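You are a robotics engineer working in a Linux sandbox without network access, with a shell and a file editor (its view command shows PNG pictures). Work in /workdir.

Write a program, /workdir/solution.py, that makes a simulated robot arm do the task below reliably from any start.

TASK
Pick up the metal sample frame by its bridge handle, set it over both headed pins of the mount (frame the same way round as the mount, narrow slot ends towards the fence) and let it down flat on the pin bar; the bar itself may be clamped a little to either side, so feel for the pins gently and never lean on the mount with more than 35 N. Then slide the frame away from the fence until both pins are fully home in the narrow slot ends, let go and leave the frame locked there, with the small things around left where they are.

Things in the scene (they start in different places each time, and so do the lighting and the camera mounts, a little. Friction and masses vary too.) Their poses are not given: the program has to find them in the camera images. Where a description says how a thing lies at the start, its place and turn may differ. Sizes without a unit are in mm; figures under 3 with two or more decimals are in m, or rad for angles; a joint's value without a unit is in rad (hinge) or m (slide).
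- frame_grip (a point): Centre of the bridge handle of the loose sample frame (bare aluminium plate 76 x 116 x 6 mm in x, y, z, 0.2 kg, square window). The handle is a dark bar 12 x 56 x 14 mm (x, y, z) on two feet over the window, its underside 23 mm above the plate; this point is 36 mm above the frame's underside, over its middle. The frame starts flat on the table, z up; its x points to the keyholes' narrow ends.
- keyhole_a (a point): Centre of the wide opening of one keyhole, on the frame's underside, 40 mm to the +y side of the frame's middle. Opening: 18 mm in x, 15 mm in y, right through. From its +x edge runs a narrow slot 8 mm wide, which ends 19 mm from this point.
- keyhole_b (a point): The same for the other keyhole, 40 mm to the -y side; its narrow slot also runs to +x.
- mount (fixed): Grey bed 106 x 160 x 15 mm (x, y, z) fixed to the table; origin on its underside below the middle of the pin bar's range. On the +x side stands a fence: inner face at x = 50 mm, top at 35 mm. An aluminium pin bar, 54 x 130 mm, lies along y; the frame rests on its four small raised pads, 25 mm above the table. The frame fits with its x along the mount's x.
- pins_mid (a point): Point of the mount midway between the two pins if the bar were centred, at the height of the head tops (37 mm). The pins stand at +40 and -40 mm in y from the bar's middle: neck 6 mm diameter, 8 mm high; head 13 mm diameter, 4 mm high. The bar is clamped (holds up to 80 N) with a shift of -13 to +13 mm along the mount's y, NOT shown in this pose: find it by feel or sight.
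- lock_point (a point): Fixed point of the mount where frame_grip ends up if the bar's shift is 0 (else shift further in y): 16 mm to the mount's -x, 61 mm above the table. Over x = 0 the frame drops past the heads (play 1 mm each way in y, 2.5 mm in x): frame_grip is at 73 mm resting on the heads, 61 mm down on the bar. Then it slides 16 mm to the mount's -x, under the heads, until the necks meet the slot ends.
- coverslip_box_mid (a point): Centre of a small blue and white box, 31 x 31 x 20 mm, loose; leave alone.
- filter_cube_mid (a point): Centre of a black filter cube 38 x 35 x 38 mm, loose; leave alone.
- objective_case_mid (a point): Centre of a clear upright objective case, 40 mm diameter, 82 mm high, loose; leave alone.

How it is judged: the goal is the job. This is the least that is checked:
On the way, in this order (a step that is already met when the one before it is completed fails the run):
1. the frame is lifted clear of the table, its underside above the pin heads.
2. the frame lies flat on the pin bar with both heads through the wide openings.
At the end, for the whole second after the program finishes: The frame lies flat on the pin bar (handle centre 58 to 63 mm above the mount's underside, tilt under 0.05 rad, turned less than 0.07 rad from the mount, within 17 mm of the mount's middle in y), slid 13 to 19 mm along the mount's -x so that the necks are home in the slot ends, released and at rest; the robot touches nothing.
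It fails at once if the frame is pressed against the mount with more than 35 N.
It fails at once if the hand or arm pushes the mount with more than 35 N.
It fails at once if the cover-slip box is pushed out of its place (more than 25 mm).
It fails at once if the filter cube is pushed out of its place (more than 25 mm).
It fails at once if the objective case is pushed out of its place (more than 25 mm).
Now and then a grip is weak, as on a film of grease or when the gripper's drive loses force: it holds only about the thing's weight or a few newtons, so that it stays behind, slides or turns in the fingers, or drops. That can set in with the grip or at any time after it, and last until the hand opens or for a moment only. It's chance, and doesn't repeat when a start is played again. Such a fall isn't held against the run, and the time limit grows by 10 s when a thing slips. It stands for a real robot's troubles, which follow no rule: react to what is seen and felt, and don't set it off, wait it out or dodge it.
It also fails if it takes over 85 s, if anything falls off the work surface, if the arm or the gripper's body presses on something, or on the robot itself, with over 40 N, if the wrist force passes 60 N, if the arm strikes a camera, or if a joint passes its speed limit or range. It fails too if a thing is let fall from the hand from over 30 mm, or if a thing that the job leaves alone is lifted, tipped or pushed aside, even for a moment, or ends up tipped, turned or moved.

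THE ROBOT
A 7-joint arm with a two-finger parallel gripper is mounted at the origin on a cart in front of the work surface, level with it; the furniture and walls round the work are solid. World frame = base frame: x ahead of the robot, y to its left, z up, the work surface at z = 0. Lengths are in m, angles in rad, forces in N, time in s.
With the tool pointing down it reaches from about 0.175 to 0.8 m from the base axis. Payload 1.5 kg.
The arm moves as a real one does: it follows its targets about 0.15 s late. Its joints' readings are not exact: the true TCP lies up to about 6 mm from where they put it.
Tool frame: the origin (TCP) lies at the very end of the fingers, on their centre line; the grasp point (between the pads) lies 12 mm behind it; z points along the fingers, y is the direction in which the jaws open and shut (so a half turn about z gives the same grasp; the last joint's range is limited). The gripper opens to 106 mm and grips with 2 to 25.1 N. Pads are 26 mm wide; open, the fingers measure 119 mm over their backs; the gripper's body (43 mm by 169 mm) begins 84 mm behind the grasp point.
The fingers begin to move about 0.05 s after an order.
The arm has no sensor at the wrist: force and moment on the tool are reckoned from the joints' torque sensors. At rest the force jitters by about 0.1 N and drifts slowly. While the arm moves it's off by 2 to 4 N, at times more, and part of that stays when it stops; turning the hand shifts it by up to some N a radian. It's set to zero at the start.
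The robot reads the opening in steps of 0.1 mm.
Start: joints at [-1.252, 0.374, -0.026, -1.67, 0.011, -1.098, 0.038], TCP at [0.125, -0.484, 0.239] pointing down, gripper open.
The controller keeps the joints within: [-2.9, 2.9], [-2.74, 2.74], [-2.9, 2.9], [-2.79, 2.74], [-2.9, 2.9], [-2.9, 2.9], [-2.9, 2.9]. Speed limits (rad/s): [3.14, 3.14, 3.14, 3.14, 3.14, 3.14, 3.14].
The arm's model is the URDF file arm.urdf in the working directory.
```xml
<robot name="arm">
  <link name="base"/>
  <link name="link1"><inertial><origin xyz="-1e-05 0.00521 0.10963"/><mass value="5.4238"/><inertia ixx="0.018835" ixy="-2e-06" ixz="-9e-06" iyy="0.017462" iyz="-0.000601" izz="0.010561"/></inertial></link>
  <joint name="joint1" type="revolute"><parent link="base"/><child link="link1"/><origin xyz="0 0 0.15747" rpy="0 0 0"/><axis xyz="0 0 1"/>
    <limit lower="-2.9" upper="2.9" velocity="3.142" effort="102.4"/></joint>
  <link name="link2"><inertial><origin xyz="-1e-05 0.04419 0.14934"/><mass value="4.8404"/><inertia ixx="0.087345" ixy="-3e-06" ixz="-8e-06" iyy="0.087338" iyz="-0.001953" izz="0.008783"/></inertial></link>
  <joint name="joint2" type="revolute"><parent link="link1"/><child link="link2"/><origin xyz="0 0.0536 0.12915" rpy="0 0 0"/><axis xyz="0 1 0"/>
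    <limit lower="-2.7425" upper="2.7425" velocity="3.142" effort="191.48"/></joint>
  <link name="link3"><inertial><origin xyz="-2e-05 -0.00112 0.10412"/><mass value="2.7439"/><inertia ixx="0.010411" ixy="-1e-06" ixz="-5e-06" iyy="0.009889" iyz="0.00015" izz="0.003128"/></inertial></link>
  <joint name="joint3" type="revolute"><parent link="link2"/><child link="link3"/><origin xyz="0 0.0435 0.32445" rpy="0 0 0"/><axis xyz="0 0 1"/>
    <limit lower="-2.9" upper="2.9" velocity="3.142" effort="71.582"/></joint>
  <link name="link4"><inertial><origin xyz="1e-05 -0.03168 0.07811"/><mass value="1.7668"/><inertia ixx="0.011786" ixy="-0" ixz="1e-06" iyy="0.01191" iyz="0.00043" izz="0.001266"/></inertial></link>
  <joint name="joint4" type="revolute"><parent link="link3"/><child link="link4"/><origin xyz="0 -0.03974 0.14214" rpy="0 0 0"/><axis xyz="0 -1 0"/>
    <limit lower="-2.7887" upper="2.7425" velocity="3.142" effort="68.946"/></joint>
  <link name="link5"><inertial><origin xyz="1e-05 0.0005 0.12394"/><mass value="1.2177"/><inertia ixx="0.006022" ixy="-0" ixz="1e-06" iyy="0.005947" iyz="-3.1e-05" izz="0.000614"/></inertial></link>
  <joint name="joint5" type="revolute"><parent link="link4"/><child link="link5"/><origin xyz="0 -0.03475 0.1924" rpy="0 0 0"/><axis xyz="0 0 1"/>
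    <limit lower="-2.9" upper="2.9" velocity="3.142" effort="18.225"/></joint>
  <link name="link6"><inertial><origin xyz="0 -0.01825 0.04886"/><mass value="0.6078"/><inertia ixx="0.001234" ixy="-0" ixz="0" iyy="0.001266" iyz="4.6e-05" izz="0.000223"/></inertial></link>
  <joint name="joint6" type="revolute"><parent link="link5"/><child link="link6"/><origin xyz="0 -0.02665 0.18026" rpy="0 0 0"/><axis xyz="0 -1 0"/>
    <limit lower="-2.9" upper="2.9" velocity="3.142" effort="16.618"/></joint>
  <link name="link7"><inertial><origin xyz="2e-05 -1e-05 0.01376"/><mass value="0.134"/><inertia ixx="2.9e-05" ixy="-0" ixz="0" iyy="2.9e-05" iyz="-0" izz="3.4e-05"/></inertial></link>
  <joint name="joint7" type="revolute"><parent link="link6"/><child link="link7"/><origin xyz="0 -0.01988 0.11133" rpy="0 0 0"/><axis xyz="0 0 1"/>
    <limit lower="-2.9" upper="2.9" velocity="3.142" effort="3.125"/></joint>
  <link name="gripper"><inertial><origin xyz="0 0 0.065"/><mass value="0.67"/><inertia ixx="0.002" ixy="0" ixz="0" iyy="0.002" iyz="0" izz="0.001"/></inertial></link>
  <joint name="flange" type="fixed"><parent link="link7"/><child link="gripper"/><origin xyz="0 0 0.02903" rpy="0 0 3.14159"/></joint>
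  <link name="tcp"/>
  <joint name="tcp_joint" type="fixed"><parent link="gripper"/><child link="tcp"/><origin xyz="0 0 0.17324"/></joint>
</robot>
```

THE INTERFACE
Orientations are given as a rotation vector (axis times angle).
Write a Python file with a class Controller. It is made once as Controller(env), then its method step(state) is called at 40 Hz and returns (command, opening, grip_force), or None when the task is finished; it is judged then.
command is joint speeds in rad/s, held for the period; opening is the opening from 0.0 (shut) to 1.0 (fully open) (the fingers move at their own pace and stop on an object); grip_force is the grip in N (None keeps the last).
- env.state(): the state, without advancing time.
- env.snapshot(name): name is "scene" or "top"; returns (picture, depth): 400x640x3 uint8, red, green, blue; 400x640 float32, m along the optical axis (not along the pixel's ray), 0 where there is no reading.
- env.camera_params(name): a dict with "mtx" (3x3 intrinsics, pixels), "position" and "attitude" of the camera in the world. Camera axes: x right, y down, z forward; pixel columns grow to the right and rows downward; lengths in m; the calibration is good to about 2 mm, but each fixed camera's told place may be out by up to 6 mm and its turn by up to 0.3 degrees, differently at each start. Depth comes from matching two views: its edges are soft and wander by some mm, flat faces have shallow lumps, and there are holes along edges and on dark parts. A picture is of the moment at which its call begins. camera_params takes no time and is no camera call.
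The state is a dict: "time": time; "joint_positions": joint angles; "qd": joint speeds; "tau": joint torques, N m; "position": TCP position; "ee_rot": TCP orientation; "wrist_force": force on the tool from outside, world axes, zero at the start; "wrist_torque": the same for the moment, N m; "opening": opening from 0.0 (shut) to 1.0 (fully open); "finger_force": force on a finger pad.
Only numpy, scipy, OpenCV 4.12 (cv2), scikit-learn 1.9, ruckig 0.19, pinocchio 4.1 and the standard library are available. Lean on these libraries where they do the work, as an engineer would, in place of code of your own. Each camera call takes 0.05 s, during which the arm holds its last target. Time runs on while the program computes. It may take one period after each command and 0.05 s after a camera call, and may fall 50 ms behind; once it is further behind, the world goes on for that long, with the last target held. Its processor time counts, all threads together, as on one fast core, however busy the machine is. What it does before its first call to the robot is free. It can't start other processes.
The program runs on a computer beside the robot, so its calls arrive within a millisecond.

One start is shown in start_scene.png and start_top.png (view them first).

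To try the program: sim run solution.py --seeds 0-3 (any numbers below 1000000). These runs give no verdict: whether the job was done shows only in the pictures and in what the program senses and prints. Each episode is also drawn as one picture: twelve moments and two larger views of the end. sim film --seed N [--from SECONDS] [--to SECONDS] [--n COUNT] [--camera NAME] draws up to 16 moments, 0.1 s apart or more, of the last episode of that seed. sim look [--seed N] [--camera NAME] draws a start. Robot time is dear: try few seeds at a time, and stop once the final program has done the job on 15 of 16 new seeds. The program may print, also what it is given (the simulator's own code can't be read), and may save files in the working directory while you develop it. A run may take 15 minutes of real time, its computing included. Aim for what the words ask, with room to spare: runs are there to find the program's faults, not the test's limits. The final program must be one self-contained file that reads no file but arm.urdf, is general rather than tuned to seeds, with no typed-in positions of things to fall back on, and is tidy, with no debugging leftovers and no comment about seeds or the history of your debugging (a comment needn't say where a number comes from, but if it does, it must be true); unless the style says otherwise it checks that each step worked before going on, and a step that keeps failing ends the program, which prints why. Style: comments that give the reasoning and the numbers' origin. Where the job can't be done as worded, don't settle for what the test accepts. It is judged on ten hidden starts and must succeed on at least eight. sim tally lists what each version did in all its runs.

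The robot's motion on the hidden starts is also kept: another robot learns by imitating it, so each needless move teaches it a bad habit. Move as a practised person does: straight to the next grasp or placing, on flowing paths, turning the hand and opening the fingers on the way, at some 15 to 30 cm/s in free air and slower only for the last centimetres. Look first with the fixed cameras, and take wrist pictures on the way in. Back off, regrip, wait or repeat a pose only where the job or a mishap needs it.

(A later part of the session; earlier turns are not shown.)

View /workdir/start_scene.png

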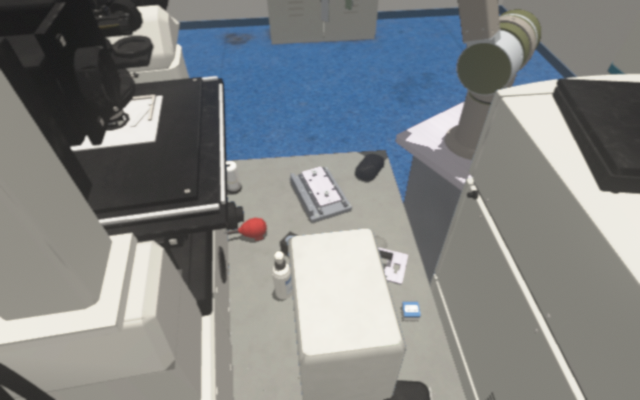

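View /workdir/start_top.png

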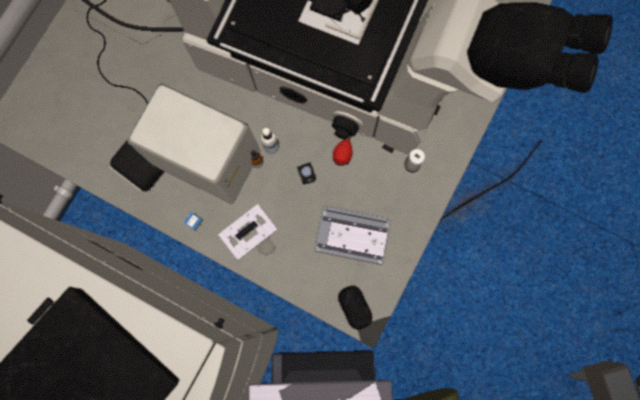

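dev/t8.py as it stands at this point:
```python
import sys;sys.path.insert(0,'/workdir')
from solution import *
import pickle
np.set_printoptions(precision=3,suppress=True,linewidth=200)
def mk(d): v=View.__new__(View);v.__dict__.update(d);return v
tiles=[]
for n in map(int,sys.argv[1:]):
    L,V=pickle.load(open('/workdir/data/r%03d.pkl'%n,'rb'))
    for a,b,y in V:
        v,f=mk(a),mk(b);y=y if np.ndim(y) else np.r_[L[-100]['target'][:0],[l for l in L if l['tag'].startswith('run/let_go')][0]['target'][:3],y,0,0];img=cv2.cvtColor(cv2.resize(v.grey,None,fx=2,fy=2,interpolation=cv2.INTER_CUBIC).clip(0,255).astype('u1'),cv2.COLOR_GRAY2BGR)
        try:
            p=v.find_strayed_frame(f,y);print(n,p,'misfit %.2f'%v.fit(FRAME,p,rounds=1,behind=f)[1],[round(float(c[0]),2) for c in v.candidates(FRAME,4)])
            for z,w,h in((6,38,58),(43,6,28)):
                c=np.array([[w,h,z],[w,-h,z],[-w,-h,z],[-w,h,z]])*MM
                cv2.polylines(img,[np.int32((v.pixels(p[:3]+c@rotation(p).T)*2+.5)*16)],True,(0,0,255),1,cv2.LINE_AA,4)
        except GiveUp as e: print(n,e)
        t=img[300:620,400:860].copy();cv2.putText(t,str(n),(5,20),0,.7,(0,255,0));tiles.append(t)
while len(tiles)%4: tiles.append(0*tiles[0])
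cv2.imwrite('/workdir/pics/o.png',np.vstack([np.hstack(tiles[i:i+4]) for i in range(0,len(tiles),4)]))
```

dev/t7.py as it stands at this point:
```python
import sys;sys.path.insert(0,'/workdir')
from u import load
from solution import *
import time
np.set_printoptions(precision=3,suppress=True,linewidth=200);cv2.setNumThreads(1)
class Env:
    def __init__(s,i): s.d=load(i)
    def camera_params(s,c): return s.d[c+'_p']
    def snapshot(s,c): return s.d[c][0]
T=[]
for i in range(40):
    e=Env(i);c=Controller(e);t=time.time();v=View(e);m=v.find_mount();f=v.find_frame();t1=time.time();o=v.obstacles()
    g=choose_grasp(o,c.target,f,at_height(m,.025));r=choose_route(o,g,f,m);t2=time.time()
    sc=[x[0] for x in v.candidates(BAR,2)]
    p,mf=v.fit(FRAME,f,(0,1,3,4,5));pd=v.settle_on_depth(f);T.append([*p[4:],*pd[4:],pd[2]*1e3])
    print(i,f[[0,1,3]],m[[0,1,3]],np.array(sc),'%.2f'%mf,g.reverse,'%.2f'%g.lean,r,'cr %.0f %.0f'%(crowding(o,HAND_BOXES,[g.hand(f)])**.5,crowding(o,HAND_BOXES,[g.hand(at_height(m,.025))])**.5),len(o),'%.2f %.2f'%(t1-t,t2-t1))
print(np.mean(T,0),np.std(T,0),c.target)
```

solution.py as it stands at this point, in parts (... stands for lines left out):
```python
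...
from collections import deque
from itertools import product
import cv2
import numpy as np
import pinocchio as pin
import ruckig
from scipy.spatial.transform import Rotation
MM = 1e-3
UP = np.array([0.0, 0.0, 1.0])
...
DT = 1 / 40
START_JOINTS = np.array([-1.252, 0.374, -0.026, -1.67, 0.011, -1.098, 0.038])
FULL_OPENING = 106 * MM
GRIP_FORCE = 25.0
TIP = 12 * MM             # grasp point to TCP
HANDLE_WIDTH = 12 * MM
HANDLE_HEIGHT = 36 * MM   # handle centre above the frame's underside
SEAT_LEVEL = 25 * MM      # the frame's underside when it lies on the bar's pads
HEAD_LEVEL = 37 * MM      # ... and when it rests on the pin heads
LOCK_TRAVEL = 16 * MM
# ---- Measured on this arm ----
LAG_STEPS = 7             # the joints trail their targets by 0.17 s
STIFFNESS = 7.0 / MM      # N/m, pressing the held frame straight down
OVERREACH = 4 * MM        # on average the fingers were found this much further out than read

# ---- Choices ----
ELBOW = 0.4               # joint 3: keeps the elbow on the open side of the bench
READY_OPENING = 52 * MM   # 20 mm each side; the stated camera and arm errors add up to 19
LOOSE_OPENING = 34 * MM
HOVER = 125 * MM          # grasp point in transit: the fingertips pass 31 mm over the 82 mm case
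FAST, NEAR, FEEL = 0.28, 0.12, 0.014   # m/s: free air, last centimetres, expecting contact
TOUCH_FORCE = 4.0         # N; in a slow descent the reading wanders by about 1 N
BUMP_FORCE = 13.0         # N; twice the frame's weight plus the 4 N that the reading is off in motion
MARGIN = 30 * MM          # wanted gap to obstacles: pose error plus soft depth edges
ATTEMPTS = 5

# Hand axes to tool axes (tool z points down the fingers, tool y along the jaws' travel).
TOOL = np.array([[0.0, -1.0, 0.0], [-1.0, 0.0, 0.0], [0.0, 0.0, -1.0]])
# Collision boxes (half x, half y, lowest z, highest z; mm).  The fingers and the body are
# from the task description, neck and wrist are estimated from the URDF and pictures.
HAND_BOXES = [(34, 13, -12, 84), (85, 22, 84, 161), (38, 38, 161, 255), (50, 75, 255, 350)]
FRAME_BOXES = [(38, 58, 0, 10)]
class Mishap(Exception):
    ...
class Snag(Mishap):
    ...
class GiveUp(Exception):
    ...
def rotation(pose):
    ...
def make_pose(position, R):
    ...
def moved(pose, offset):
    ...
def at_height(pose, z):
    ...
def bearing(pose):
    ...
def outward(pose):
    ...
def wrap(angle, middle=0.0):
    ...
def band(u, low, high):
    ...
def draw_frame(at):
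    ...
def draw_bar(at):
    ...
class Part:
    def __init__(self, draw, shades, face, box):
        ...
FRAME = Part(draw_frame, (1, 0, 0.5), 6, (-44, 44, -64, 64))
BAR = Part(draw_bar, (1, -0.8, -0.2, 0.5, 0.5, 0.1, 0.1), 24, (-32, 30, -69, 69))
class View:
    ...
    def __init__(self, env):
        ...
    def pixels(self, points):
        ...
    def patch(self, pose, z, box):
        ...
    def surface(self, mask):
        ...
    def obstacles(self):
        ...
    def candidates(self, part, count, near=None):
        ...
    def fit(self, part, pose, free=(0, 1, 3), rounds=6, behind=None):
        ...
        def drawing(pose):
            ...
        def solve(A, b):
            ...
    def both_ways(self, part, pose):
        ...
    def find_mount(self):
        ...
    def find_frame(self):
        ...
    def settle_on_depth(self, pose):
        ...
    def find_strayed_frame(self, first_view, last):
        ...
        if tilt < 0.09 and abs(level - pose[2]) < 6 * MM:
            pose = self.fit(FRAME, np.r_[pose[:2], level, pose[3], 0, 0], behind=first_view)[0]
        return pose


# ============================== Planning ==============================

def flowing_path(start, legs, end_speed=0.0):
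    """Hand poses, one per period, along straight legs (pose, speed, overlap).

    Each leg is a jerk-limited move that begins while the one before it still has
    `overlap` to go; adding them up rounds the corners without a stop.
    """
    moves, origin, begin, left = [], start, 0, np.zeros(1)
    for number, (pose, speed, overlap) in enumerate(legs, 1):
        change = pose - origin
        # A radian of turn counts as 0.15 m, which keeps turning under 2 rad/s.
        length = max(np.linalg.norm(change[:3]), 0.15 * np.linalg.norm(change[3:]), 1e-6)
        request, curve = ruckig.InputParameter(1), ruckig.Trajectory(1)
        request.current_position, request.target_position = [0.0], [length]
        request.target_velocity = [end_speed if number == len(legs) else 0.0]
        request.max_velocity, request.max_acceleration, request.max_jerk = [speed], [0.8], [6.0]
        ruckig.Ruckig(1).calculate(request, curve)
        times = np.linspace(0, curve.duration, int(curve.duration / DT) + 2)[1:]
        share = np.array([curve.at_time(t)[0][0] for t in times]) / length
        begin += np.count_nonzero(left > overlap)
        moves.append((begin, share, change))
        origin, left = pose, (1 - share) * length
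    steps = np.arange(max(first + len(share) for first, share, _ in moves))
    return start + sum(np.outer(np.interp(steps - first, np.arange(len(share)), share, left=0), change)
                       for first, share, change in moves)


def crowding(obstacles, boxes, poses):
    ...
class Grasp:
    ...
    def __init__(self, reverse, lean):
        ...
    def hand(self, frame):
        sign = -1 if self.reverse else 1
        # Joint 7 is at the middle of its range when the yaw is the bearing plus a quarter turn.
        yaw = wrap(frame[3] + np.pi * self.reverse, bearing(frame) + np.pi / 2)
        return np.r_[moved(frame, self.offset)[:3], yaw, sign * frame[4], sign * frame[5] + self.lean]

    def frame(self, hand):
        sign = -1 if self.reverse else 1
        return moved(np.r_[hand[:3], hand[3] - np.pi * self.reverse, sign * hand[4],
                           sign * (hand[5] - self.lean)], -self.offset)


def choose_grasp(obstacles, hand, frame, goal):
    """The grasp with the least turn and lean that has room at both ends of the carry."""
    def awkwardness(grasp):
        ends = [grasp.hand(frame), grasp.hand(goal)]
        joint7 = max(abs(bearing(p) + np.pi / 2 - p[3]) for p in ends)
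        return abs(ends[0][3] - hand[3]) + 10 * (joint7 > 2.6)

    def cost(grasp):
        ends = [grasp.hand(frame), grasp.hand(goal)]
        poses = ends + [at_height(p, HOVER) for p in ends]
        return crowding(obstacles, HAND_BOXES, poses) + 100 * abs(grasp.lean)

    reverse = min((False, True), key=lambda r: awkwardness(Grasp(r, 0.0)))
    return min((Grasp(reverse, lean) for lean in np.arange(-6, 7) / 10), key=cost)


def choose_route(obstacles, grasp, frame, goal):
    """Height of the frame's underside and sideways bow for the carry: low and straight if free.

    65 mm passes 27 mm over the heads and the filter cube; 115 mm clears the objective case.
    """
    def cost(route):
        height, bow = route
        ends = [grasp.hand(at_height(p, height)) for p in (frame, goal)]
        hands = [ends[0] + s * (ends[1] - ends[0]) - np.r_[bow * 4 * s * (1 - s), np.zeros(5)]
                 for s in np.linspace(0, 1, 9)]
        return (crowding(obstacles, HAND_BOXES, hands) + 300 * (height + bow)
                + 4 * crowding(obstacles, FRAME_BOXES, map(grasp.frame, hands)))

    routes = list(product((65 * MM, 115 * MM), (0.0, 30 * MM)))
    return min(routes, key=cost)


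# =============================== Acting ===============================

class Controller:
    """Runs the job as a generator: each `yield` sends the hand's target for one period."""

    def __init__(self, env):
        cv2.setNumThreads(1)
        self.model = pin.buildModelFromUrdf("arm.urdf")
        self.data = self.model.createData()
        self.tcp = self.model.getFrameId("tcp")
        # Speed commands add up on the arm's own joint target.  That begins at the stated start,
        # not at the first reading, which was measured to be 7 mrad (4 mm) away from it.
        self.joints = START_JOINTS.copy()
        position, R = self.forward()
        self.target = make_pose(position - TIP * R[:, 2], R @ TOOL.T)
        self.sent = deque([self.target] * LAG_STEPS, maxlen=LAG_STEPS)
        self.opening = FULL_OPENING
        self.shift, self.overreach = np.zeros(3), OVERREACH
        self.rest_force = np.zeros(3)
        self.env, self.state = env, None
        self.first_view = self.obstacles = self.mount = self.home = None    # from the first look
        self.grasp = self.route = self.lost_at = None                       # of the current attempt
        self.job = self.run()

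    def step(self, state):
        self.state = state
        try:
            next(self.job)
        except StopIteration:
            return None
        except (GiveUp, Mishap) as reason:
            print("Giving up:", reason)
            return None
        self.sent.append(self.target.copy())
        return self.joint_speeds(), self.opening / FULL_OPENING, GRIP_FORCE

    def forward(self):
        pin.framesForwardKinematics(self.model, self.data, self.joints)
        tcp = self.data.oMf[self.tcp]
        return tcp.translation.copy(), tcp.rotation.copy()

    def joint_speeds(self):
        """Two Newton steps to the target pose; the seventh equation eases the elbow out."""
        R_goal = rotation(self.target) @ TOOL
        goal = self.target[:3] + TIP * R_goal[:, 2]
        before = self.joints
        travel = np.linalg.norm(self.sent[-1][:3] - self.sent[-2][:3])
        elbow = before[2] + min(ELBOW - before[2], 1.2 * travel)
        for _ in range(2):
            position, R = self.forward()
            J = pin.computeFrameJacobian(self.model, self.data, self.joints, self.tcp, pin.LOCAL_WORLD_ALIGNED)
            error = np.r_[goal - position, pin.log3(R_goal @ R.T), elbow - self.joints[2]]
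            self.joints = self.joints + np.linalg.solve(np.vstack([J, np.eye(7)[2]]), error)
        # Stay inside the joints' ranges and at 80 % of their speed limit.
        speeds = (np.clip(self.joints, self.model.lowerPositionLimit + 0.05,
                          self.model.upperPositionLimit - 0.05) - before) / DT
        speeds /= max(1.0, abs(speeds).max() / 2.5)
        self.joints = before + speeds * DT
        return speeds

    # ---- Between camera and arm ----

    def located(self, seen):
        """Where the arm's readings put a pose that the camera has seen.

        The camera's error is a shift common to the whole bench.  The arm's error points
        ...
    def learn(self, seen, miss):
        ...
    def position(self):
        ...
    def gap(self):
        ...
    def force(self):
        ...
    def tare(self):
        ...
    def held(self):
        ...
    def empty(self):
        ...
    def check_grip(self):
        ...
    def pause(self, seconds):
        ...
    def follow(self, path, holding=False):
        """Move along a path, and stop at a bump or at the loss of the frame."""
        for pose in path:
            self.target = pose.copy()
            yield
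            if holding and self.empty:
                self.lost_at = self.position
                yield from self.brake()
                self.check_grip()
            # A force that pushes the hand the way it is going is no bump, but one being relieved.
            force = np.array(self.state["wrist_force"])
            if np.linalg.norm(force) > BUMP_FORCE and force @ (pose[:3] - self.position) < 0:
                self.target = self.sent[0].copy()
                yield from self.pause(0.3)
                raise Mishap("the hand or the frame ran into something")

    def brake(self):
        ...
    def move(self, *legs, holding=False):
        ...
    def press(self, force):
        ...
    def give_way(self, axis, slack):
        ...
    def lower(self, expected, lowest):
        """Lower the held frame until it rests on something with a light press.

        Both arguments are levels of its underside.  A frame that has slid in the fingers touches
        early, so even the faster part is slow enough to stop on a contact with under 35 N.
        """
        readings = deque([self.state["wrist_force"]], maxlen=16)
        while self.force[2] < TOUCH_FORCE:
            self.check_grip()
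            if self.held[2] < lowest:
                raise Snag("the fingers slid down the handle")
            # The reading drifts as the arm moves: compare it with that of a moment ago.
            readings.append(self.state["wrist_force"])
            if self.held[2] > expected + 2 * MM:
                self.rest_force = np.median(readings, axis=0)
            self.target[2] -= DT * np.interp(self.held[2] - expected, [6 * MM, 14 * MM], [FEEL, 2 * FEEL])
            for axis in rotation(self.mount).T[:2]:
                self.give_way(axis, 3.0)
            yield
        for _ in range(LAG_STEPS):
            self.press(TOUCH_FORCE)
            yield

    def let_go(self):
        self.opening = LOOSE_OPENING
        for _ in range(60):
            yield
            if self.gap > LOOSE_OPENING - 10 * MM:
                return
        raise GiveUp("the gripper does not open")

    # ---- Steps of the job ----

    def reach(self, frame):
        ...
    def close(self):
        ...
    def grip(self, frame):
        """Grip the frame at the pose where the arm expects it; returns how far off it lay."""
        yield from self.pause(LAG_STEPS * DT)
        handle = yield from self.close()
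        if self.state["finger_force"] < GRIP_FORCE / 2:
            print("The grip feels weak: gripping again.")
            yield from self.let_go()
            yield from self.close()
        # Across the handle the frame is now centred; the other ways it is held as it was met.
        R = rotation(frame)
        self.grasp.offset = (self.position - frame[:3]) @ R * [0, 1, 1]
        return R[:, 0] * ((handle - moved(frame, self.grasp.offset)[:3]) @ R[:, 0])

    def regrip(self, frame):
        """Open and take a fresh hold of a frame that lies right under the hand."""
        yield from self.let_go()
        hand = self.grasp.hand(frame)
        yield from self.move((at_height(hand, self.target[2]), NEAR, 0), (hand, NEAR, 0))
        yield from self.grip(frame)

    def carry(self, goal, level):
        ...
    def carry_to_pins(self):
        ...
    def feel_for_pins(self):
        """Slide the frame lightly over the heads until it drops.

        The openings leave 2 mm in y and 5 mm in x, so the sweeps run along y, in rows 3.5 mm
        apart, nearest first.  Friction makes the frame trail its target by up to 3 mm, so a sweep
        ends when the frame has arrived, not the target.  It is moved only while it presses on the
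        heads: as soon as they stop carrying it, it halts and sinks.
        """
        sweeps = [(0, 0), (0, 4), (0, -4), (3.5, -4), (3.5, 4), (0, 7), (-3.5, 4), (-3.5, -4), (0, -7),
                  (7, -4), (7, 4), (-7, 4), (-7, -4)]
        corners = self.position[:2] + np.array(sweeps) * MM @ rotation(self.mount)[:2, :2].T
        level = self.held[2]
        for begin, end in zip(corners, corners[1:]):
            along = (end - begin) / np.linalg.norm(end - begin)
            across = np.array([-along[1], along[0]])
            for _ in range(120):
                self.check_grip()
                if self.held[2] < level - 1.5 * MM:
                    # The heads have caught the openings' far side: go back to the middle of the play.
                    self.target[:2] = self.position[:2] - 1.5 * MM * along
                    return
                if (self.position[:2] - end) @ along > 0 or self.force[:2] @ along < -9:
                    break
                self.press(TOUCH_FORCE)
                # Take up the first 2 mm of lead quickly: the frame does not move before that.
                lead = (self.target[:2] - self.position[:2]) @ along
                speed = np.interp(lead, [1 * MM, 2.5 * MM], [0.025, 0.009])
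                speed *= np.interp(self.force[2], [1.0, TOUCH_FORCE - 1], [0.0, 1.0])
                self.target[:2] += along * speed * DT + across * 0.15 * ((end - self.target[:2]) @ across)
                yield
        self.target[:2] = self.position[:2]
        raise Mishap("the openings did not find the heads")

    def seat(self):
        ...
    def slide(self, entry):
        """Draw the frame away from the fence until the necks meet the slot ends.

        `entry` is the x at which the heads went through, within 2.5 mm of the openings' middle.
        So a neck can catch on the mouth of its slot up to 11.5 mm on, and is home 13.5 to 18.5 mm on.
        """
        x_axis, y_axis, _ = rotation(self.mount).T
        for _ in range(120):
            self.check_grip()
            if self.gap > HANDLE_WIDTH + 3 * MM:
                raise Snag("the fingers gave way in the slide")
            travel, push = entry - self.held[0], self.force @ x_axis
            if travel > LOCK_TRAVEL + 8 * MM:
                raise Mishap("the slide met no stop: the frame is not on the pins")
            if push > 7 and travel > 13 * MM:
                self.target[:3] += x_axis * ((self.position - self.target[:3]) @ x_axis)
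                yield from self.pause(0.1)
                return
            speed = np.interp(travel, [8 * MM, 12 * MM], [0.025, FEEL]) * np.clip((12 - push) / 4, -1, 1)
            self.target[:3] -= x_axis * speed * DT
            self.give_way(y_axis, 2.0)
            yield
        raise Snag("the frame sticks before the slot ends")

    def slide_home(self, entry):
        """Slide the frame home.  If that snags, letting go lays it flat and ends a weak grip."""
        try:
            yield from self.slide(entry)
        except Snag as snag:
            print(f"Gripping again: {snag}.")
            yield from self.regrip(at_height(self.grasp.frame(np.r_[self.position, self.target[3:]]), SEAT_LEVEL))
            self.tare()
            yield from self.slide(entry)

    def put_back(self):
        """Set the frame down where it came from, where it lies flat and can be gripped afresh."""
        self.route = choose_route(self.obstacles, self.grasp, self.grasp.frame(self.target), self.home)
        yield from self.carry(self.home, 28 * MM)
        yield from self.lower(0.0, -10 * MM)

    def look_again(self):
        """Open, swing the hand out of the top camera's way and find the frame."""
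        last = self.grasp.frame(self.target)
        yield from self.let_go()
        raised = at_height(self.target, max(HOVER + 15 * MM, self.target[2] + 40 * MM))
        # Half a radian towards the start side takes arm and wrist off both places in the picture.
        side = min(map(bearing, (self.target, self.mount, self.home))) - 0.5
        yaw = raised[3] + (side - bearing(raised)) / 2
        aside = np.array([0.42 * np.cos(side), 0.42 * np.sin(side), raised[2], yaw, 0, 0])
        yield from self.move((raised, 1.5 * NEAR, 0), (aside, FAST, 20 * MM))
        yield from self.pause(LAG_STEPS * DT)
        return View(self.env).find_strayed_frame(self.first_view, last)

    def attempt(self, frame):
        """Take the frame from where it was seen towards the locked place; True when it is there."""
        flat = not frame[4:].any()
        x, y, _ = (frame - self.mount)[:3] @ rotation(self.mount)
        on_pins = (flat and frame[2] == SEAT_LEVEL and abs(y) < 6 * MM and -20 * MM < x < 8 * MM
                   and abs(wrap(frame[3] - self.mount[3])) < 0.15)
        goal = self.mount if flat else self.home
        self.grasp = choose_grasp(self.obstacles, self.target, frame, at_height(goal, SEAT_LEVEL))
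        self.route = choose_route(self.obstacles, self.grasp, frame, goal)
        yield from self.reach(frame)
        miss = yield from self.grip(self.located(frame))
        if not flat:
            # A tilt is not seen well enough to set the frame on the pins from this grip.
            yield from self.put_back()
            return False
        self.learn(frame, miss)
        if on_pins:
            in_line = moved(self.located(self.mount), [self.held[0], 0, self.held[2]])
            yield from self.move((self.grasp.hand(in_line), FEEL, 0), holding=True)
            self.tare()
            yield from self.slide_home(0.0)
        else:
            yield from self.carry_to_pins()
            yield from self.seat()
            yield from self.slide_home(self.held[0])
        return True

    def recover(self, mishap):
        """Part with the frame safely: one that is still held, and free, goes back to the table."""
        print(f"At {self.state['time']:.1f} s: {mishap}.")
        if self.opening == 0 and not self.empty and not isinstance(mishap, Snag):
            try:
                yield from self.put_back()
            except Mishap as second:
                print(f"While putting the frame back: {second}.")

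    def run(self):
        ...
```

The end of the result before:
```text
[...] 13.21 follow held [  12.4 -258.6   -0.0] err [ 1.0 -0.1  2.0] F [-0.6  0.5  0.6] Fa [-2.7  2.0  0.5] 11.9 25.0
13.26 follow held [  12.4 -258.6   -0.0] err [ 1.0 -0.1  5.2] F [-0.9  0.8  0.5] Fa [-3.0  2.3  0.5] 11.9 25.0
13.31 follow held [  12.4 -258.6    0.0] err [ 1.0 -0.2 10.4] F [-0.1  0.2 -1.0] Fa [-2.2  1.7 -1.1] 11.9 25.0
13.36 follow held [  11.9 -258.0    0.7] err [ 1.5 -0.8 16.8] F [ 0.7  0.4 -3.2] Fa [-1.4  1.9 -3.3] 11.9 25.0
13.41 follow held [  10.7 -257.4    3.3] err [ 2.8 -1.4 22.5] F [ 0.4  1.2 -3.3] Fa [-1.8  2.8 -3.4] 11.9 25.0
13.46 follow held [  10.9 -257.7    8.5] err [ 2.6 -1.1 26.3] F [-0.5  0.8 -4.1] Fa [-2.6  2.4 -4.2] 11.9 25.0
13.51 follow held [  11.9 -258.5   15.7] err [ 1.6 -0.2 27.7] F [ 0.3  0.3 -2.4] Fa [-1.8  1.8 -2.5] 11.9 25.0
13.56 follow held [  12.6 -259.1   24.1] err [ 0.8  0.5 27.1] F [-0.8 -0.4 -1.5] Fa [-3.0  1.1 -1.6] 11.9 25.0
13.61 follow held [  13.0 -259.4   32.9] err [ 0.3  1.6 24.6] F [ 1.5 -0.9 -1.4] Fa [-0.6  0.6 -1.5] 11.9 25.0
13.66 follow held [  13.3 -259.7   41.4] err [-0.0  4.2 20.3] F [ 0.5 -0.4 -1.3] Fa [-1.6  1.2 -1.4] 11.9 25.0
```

```bash
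cd /workdir; python - <<'E'
s=open('/workdir/solution.py').read()
def rep(a,b,n=1):
    global s
    assert s.count(a)==n,(s.count(a),a)
    s=s.replace(a,b)
def between(a,b,new):
    global s
    i=s.index(a);j=s.index(b,i) if b else len(s);s=s[:i]+new+s[j:]
between("    def joint_speeds","        # Stay inside",'''    def joint_speeds(self):
        """Damped Newton steps to the target pose, with the spare freedom spent on the posture."""
        R_goal = rotation(self.target) @ TOOL
        goal = self.target[:3] + TIP * R_goal[:, 2]
        before = self.joints
        # Ease the elbow out, and above all keep the wrist bent: it is singular at joint 6 = 0.
        # The posture changes only as the hand travels, so it is still during the fine work.
        wish = np.zeros(7)
        wish[2], wish[5] = ELBOW - before[2], 12 * min(WRIST_BEND - before[5], 0.0)
        travel = np.linalg.norm(self.sent[-1][:3] - self.sent[-2][:3])
        for posture in (np.clip(20 * wish, -12, 12) * travel, np.zeros(7), np.zeros(7)):
            position, R = self.forward()
            J = pin.computeFrameJacobian(self.model, self.data, self.joints, self.tcp, pin.LOCAL_WORLD_ALIGNED)
            error = np.r_[goal - position, pin.log3(R_goal @ R.T)] - J @ posture
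            self.joints = self.joints + posture + J.T @ np.linalg.solve(J @ J.T + 1e-4 * np.eye(6), error)
''')
rep("READY_OPENING =","WRIST_BEND = -0.6         # joint 6 is kept below this where the pose allows\nREADY_OPENING =")
open('/workdir/solution.py','w').write(s)
E
cat > dev/t9.py <<'E'
import sys;sys.path.insert(0,'/workdir')
from solution import *
import solution
np.set_printoptions(precision=2,suppress=True,linewidth=200)
rng=np.random.default_rng(0)
def go(c,legs,S):
    for p in flowing_path(c.target,legs):
        c.target=p;c.sent.append(p);v=c.joint_speeds();pos,R=c.forward()
        S.append([abs(v).max(),np.linalg.norm(pos-TIP*R[:,2]-p[:3])*1e3,c.joints[5],c.joints[2],abs(c.joints[6]),c.joints[0],abs(c.joints[4]),abs(v[2])])
for name,N,f in(('upright',60,lambda:(0,0,0)),('lean+',60,lambda:(0,0,.6)),('lean-',60,lambda:(0,0,-.6)),('pitch-.3',60,lambda:(-.3,rng.uniform(-.2,.2),0)),('pitch-.5',60,lambda:(-.5,rng.uniform(-.2,.2),0)),('pitch+',60,lambda:(.5,0,0)),('any',100,lambda:(rng.uniform(-.4,.4),rng.uniform(-.5,.5),0))):
    A=[]
    for i in range(N):
        c=Controller(None);pi,ro,le=f();sg=1 if le>0 else rng.choice([-1,1])
        fr=np.array([rng.uniform(.42,.575),sg*rng.uniform(.03,.19),.02,rng.uniform(-.5,.5),pi,ro]);m=np.array([rng.uniform(.43,.57),-sg*rng.uniform(0,.16),.025,rng.uniform(-.25,.25),0,0])
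        g=Grasp(False,le);h=g.hand(fr);S=[]
        go(c,[(np.r_[h[:3]+rotation(fr)[:,2]*.08,h[3:]],FAST,0),(h,NEAR,.04)],S);k=g.hand(m)
        go(c,[(at_height(h,.1),.18,0),(at_height(k,.1),FAST,.02),(k,NEAR,.012)],S)
        S=np.array(S);A.append([*S.max(0),S[:,3].min()])
    A=np.array(A);print(name,'max[speed,err,q6,q3,|q7|,q1,|q5|,v3,q3min]',A.max(0),'med',np.median(A,0),'min q3 %.2f'%A[:,-1].min(),'bad',(A[:,1]>1).sum())
E
python dev/t9.py
cat > dev/t10.py <<'E'
import pickle,cv2,numpy as np
L,V=pickle.load(open('/workdir/data/r017.pkl','rb'))
cv2.imwrite('/workdir/pics/o.png',np.hstack([cv2.resize(d['grey'][225:300,230:330],None,fx=8,fy=8,interpolation=cv2.INTER_CUBIC).clip(0,255).astype('u1') for d in V[-1][:2]]))
E
python dev/t10.py
```

View /workdir/pics/o.png

```text
upright max[speed,err,q6,q3,|q7|,q1,|q5|,v3,q3min] [ 1.51  0.   -0.5   0.53  2.76  0.15  0.4   0.79 -0.03] med [ 0.98  0.   -0.6   0.47  2.17 -0.01  0.35  0.75 -0.03] min q3 -0.03 bad 0
lean+ max[speed,err,q6,q3,|q7|,q1,|q5|,v3,q3min] [ 1.11  0.   -0.33  0.48  1.54 -0.12  1.33  0.8  -0.03] med [ 0.78  0.   -0.73  0.47  1.15 -0.34  0.51  0.77 -0.03] min q3 -0.03 bad 0
lean- max[speed,err,q6,q3,|q7|,q1,|q5|,v3,q3min] [ 2.39  0.   -0.45  0.61  2.85  0.45  1.8   0.75 -0.03] med [ 1.85  0.   -0.63  0.49  2.8   0.22  1.12  0.71 -0.03] min q3 -0.03 bad 0
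pitch-.3 max[speed,err,q6,q3,|q7|,q1,|q5|,v3,q3min] [ 2.5  10.32  0.13  1.25  2.85  0.76  1.85  2.44 -0.03] med [ 1.7   0.   -0.18  0.5   2.31  0.04  0.55  0.78 -0.03] min q3 -0.38 bad 4
pitch-.5 max[speed,err,q6,q3,|q7|,q1,|q5|,v3,q3min] [  2.5  101.31   0.8    2.85   2.85   1.11   2.79   2.5   -0.03] med [ 2.5  15.09  0.14  0.51  1.97  0.31  0.87  2.28 -0.32] min q3 -0.69 bad 44
pitch+ max[speed,err,q6,q3,|q7|,q1,|q5|,v3,q3min] [ 1.84  0.   -0.54  0.49  2.41  0.17  0.53  0.77 -0.03] med [ 1.26  0.   -0.64  0.46  2.06 -0.04  0.33  0.74 -0.03] min q3 -0.03 bad 0
any max[speed,err,q6,q3,|q7|,q1,|q5|,v3,q3min] [ 2.5  47.75 -0.06  1.64  2.85  0.7   1.79  2.5  -0.03] med [ 1.15  0.   -0.56  0.47  2.03 -0.04  0.47  0.75 -0.03] min q3 -0.37 bad 2
```

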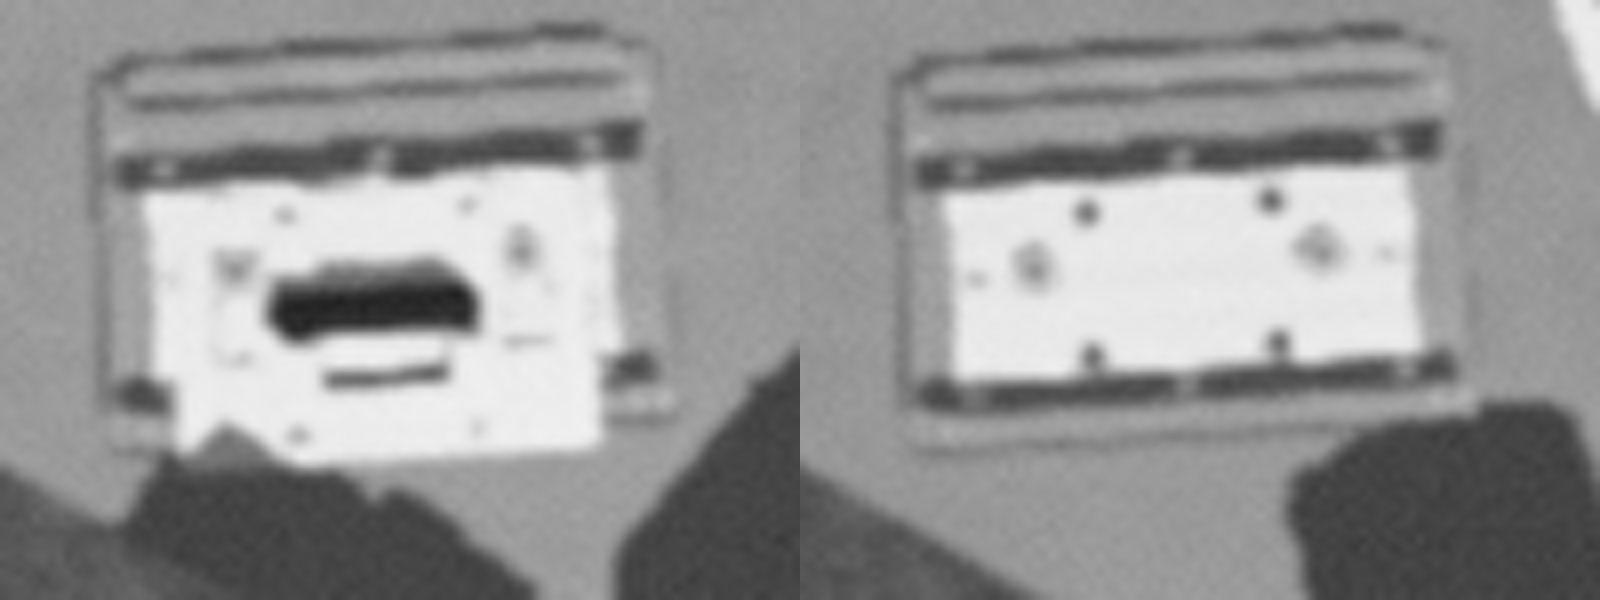

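```bash
cd /workdir; python - <<'E'
s=open('/workdir/solution.py').read()
def rep(a,b,n=1):
    global s
    assert s.count(a)==n,(s.count(a),a)
    s=s.replace(a,b)
def between(a,b,new):
    global s
    i=s.index(a);j=s.index(b,i) if b else len(s);s=s[:i]+new+s[j:]
rep("def flowing_path(",'''class Arm:
    """The arm's kinematics, in terms of hand poses."""

    def __init__(self):
        self.model = pin.buildModelFromUrdf("arm.urdf")
        self.data = self.model.createData()
        self.tcp = self.model.getFrameId("tcp")
        self.limit = np.minimum(self.model.upperPositionLimit, -self.model.lowerPositionLimit)

    def tool(self, joints):
        pin.framesForwardKinematics(self.model, self.data, joints)
        tcp = self.data.oMf[self.tcp]
        return tcp.translation.copy(), tcp.rotation.copy()

    def hand(self, joints):
        position, R = self.tool(joints)
        return make_pose(position - TIP * R[:, 2], R @ TOOL.T)

    def solve(self, joints, hand):
        """Joints for a hand pose close by: damped Newton steps, the spare freedom spent on posture."""
        R_goal = rotation(hand) @ TOOL
        goal = hand[:3] + TIP * R_goal[:, 2]
        # Ease the elbow out, and above all keep the wrist bent: it is singular at joint 6 = 0.
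        # The posture changes only as the hand travels, so that it is still during the fine work.
        wish = np.zeros(7)
        wish[2], wish[5] = ELBOW - joints[2], 12 * min(WRIST_BEND - joints[5], 0.0)
        travel = np.linalg.norm(goal - self.tool(joints)[0])
        for posture in (np.clip(10 * wish, -8, 8) * travel, np.zeros(7), np.zeros(7)):
            position, R = self.tool(joints)
            J = pin.computeFrameJacobian(self.model, self.data, joints, self.tcp, pin.LOCAL_WORLD_ALIGNED)
            error = np.r_[goal - position, pin.log3(R_goal @ R.T)] - J @ posture
            joints = joints + posture + J.T @ np.linalg.solve(J @ J.T + 1e-4 * np.eye(6), error)
        return joints

    def can_follow(self, joints, path):
        """Rehearse every third pose of a path: no joint near a limit, no nearly straight wrist."""
        for pose in path[::3]:
            joints, before = self.solve(joints, pose), joints
            if ((abs(joints) > self.limit - 0.2).any() or joints[5] > -0.3
                    or abs(joints - before).max() > 0.9 * JOINT_SPEED * 3 * DT):
                return False
        return True


def flowing_path(''')
rep("ATTEMPTS = 5","JOINT_SPEED = 2.5         # rad/s, 80 % of the limit\nATTEMPTS = 5")
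between("def choose_grasp","def choose_route",'''def choose_grasp(arm, joints, obstacles, hand, frame, goal):
    """The grasp with the least turn and lean that has room at both ends and suits the joints."""
    def stations(grasp):
        pick, place = grasp.hand(frame), grasp.hand(goal)
        return [at_height(pick, HOVER), pick, at_height(place, HOVER), place]

    def cost(grasp):
        # In the units of crowding: 0.1 rad more lean is worth 3 mm more room, or a radian less turn.
        poses = stations(grasp)
        return crowding(obstacles, HAND_BOXES, poses) + 100 * abs(grasp.lean) + 10 * abs(poses[0][3] - hand[3])

    for grasp in sorted((Grasp(r, lean) for r in (False, True) for lean in np.arange(-6, 7) / 10), key=cost):
        if arm.can_follow(joints, flowing_path(hand, [(p, FAST, 0) for p in stations(grasp)])):
            return grasp
    raise GiveUp("the arm cannot reach the frame as it lies")


''')
between("        self.model = pin.buildModelFromUrdf(\"arm.urdf\")\n        self.data = self.model.createData()\n        self.tcp = self.model.getFrameId(\"tcp\")\n        # Speed","        # Speed commands","        self.arm = Arm()\n")
rep('''        position, R = self.forward()
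        self.target = make_pose(position - TIP * R[:, 2], R @ TOOL.T)
''','''        self.target = self.arm.hand(self.joints)
''')
between("    def forward(self)","    # ---- Between camera",'''    def joint_speeds(self):
        bound = self.arm.limit - 0.05
        speeds = (np.clip(self.arm.solve(self.joints, self.target), -bound, bound) - self.joints) / DT
        speeds /= max(1.0, abs(speeds).max() / JOINT_SPEED)
        self.joints = self.joints + speeds * DT
        return speeds

''')
rep("choose_grasp(self.obstacles, self.target, frame, at_height(goal, SEAT_LEVEL))","choose_grasp(self.arm, self.joints, self.obstacles, self.target, frame,\n                                  at_height(goal, SEAT_LEVEL))")
rep('''        # Joint 7 is at the middle of its range when the yaw is the bearing plus a quarter turn.
''','''        # Joint 7 is near the middle of its range when the yaw is the bearing plus a quarter turn.
''')
rep('''            self.target = pose.copy()
            yield
            if holding''','''            heading = pose[:3] - self.target[:3]
            self.target = pose.copy()
            yield
            if holding''')
rep('''            # A force that pushes the hand the way it is going is no bump, but one being relieved.
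            force = np.array(self.state["wrist_force"])
            if np.linalg.norm(force) > BUMP_FORCE and force @ (pose[:3] - self.position) < 0:''','''            # A force that pushes the hand the way it is going is no bump, but one being relieved.
            force = np.array(self.state["wrist_force"])
            if np.linalg.norm(force) > BUMP_FORCE and force @ heading < 0:''')
between("        readings = deque(","    def let_go",'''        readings = deque([self.state["wrist_force"]], maxlen=16)
        pressed = 0
        while pressed < LAG_STEPS:
            self.check_grip()
            if self.held[2] < lowest:
                raise Snag("the fingers slid down the handle")
            # A touch counts once it has lasted; a head that brushes its opening's edge lets go again.
            if self.force[2] > (TOUCH_FORCE / 2 if pressed else TOUCH_FORCE):
                pressed += 1
                self.press(TOUCH_FORCE)
            else:
                pressed = 0
                # The reading drifts as the arm moves: until contact is due, keep its zero fresh.
                readings.append(self.state["wrist_force"])
                if self.held[2] > expected + 2 * MM:
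                    self.rest_force = np.median(readings, axis=0)
                self.target[2] -= DT * np.interp(self.held[2] - expected, [6 * MM, 14 * MM], [FEEL, 2 * FEEL])
                for axis in rotation(self.mount).T[:2]:
                    self.give_way(axis, 3.0)
            yield

    def slacken(self):
        """Stop pushing sideways, so that the hand does not spring when it opens or lifts."""
        self.target[:2] = self.position[:2]
        yield from self.pause(0.1)

''')
rep('''        self.target[:2] = self.position[:2]
        raise Mishap("the openings''','''        raise Mishap("the openings''')
between("        x_axis, y_axis, _ = rotation(self.mount).T\n        for _ in range(120)","    def put_back",'''        x_axis, y_axis, _ = rotation(self.mount).T
        felt = [(entry - self.held[0], 0.0)]
        for _ in range(160):
            self.check_grip()
            if self.gap > HANDLE_WIDTH + 3 * MM:
                raise Snag("the fingers gave way in the slide")
            travel, push = entry - self.held[0], self.force @ x_axis
            if travel > LOCK_TRAVEL + 8 * MM:
                raise Mishap("the slide met no stop: the frame is not on the pins")
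            # The slot ends are a hard stop (about 13 N/mm were measured); a frame that
            # wedges askew under the heads builds up its force over several millimetres.
            felt.append((travel, push))
            if push > 8 and travel > 13 * MM and any(t > travel - MM and p < push - 4 for t, p in felt):
                yield from self.slacken()
                return
            if push > 12:
                break
            self.target[:3] -= x_axis * DT * np.interp(travel, [8 * MM, 12 * MM], [0.025, FEEL])
            self.give_way(y_axis, 2.0)
            yield
        raise Snag("the frame sticks before the slot ends")

    def regrip_on_bar(self, why):
        """Letting go lays a skewed frame flat on the pads, and ends a weak grip."""
        print(f"Gripping again: {why}.")
        yield from self.slacken()
        yield from self.regrip(at_height(self.grasp.frame(self.target), SEAT_LEVEL))
        self.tare()

    def slide_home(self, entry):
        # A frame held as it was picked up was measured to land within 1 mm of the seat level.
        if self.held[2] > SEAT_LEVEL + 2 * MM:
            yield from self.regrip_on_bar("the frame has shifted in the fingers")
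        try:
            yield from self.slide(entry)
        except Snag as snag:
            yield from self.regrip_on_bar(snag)
            yield from self.slide(entry)

''')
rep('''        yield from self.let_go()
        raised = at_height(self.target, max(HOVER + 15 * MM, self.target[2] + 40 * MM))
        # Half a radian towards the start side takes arm and wrist off both places in the picture.
''','''        # Empty fingers rise shut: opened down here, they could shove the fallen frame.
        if not self.empty:
            yield from self.let_go()
        raised = at_height(self.target, max(HOVER + 15 * MM, self.target[2] + 40 * MM))
        # 0.6 rad towards the start side takes the arm off both places in the picture.
''')
rep("self.home))) - 0.5","self.home))) - 0.6")
rep('''        if self.opening == 0 and not self.empty and not isinstance(mishap, Snag):
''','''        if self.opening > 0 or self.empty:
            return
        yield from self.slacken()
        if not isinstance(mishap, Snag):
''')
rep('''        """Open, swing the hand''','''        """Swing the hand''')
open('/workdir/solution.py','w').write(s)
E
cat > dev/t9.py <<'E'
import sys;sys.path.insert(0,'/workdir')
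from solution import *
import time
np.set_printoptions(precision=2,suppress=True,linewidth=200)
rng=np.random.default_rng(0)
def go(c,legs,S):
    for p in flowing_path(c.target,legs):
        c.target=p;v=c.joint_speeds()
        S.append([abs(v).max(),np.linalg.norm(c.arm.hand(c.joints)[:3]-p[:3])*1e3,c.joints[5],c.joints[2],abs(c.joints[6]),c.joints[0],abs(c.joints[4]),abs(v[2])])
for name,N,f in(('upright',100,lambda:(0,0)),('pitch-.3',40,lambda:(-.3,rng.uniform(-.2,.2))),('pitch-.5',40,lambda:(-.5,rng.uniform(-.2,.2))),('pitch+',20,lambda:(.5,0)),('any',60,lambda:(rng.uniform(-.4,.4),rng.uniform(-.5,.5)))):
    A=[];gu=0
    for i in range(N):
        c=Controller(None);pi,ro=f();sg=rng.choice([-1,1])
        fr=np.array([rng.uniform(.42,.575),sg*rng.uniform(.03,.19),.02,rng.uniform(-.5,.5),pi,ro]);m=np.array([rng.uniform(.43,.57),-sg*rng.uniform(0,.16),.025,rng.uniform(-.25,.25),0,0])
        t=time.time()
        try: g=choose_grasp(c.arm,c.joints,np.zeros((0,3)),c.target,fr,m)
        except GiveUp: gu+=1;continue
        t=time.time()-t;h=g.hand(fr);S=[]
        go(c,[(np.r_[h[:3]+rotation(fr)[:,2]*.08,h[3:]],FAST,0),(h,NEAR,.04)],S);k=g.hand(m)
        go(c,[(at_height(h,.1),.18,0),(at_height(k,.1),FAST,.02),(k,NEAR,.012)],S)
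        S=np.array(S);A.append([*S.max(0),g.reverse,abs(g.lean),t])
    A=np.array(A);print(name,'max[speed,err,q6,q3,|q7|,q1,|q5|,v3,rev,lean,t]',A.max(0),'mean',A.mean(0),'bad',(A[:,1]>1).sum(),'giveup',gu)
E
python dev/t9.py; sed -i 's/choose_grasp(o,/choose_grasp(c.arm,c.joints,o,/' dev/t7.py; python dev/t7.py | grep -v "False 0.00 (0.065, 0.0) cr 0 0"
```

```text
upright max[speed,err,q6,q3,|q7|,q1,|q5|,v3,rev,lean,t] [ 1.49  0.   -0.43  0.6   2.68  0.12  0.43  0.53  0.    0.1   0.03] mean [ 1.    0.   -0.6   0.49  2.17 -0.03  0.37  0.47  0.    0.    0.02] bad 0 giveup 0
pitch-.3 max[speed,err,q6,q3,|q7|,q1,|q5|,v3,rev,lean,t] [ 2.29  0.   -0.3   0.77  1.88  0.18  1.67  0.74  1.    0.5   0.08] mean [ 1.19  0.   -0.41  0.58  1.22 -0.12  0.84  0.56  0.4   0.18  0.04] bad 0 giveup 0
pitch-.5 max[speed,err,q6,q3,|q7|,q1,|q5|,v3,rev,lean,t] [ 2.26  0.   -0.33  0.69  1.81  0.35  1.69  0.89  1.    0.6   0.19] mean [ 1.76  0.   -0.58  0.56  1.01 -0.06  1.13  0.62  0.37  0.41  0.09] bad 0 giveup 2
pitch+ max[speed,err,q6,q3,|q7|,q1,|q5|,v3,rev,lean,t] [ 1.8   0.   -0.52  0.53  2.43  0.16  0.55  0.48  0.    0.    0.02] mean [ 1.24  0.   -0.64  0.48  2.09 -0.05  0.36  0.45  0.    0.    0.02] bad 0 giveup 0
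any max[speed,err,q6,q3,|q7|,q1,|q5|,v3,rev,lean,t] [ 1.9   0.   -0.33  0.76  2.72  0.15  1.8   1.08  1.    0.6   0.13] mean [ 1.21  0.   -0.59  0.54  1.82 -0.1   0.61  0.51  0.18  0.04  0.03] bad 0 giveup 0
6 [0.496 0.127 0.113] [ 0.461 -0.105  0.246] [0.917 0.752] 0.15 False 0.10 (0.065, 0.0) cr 0 0 5104 0.41 0.19
8 [ 0.514  0.152 -0.003] [ 0.505 -0.111 -0.225] [0.928 0.717] 0.10 False 0.40 (0.065, 0.03) cr 1 0 5127 0.42 0.25
10 [ 0.564 -0.16  -0.068] [ 0.515  0.043 -0.141] [0.921 0.668] 0.30 False 0.00 (0.065, 0.0) cr 1 0 5430 0.22 0.17
16 [0.514 0.171 0.113] [ 0.482 -0.092 -0.19 ] [0.816 0.66 ] 0.10 False 0.60 (0.115, 0.0) cr 7 0 5019 0.39 0.18
20 [ 0.531  0.108 -0.013] [ 0.497 -0.071 -0.029] [0.803 0.648] 0.22 False 0.10 (0.115, 0.0) cr 1 0 5014 0.45 0.22
22 [0.528 0.097 0.361] [ 0.534 -0.098  0.026] [0.887 0.764] 0.13 False 0.20 (0.065, 0.0) cr 0 0 5081 0.42 0.24
25 [ 0.57  -0.195 -0.081] [0.449 0.084 0.11 ] [0.918 0.706] 0.37 True 0.60 (0.115, 0.0) cr 5 0 4938 0.45 0.26
27 [0.484 0.158 0.243] [ 0.537 -0.135  0.226] [0.872 0.673] 0.12 False 0.60 (0.065, 0.0) cr 0 0 5045 0.41 0.26
35 [ 0.514 -0.187 -0.165] [ 0.556  0.004 -0.216] [0.876 0.659] 0.10 False 0.00 (0.115, 0.0) cr 0 0 5303 0.26 0.16
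38 [0.485 0.167 0.47 ] [ 0.514 -0.018 -0.008] [0.905 0.725] 0.15 False 0.60 (0.115, 0.0) cr 13 0 5171 0.30 0.20
[-0.024 -0.004 -0.008 -0.002 -1.217] [0.021 0.024 0.037 0.02  1.153] [ 0.125 -0.484  0.25   0.252 -0.     0.   ]
```

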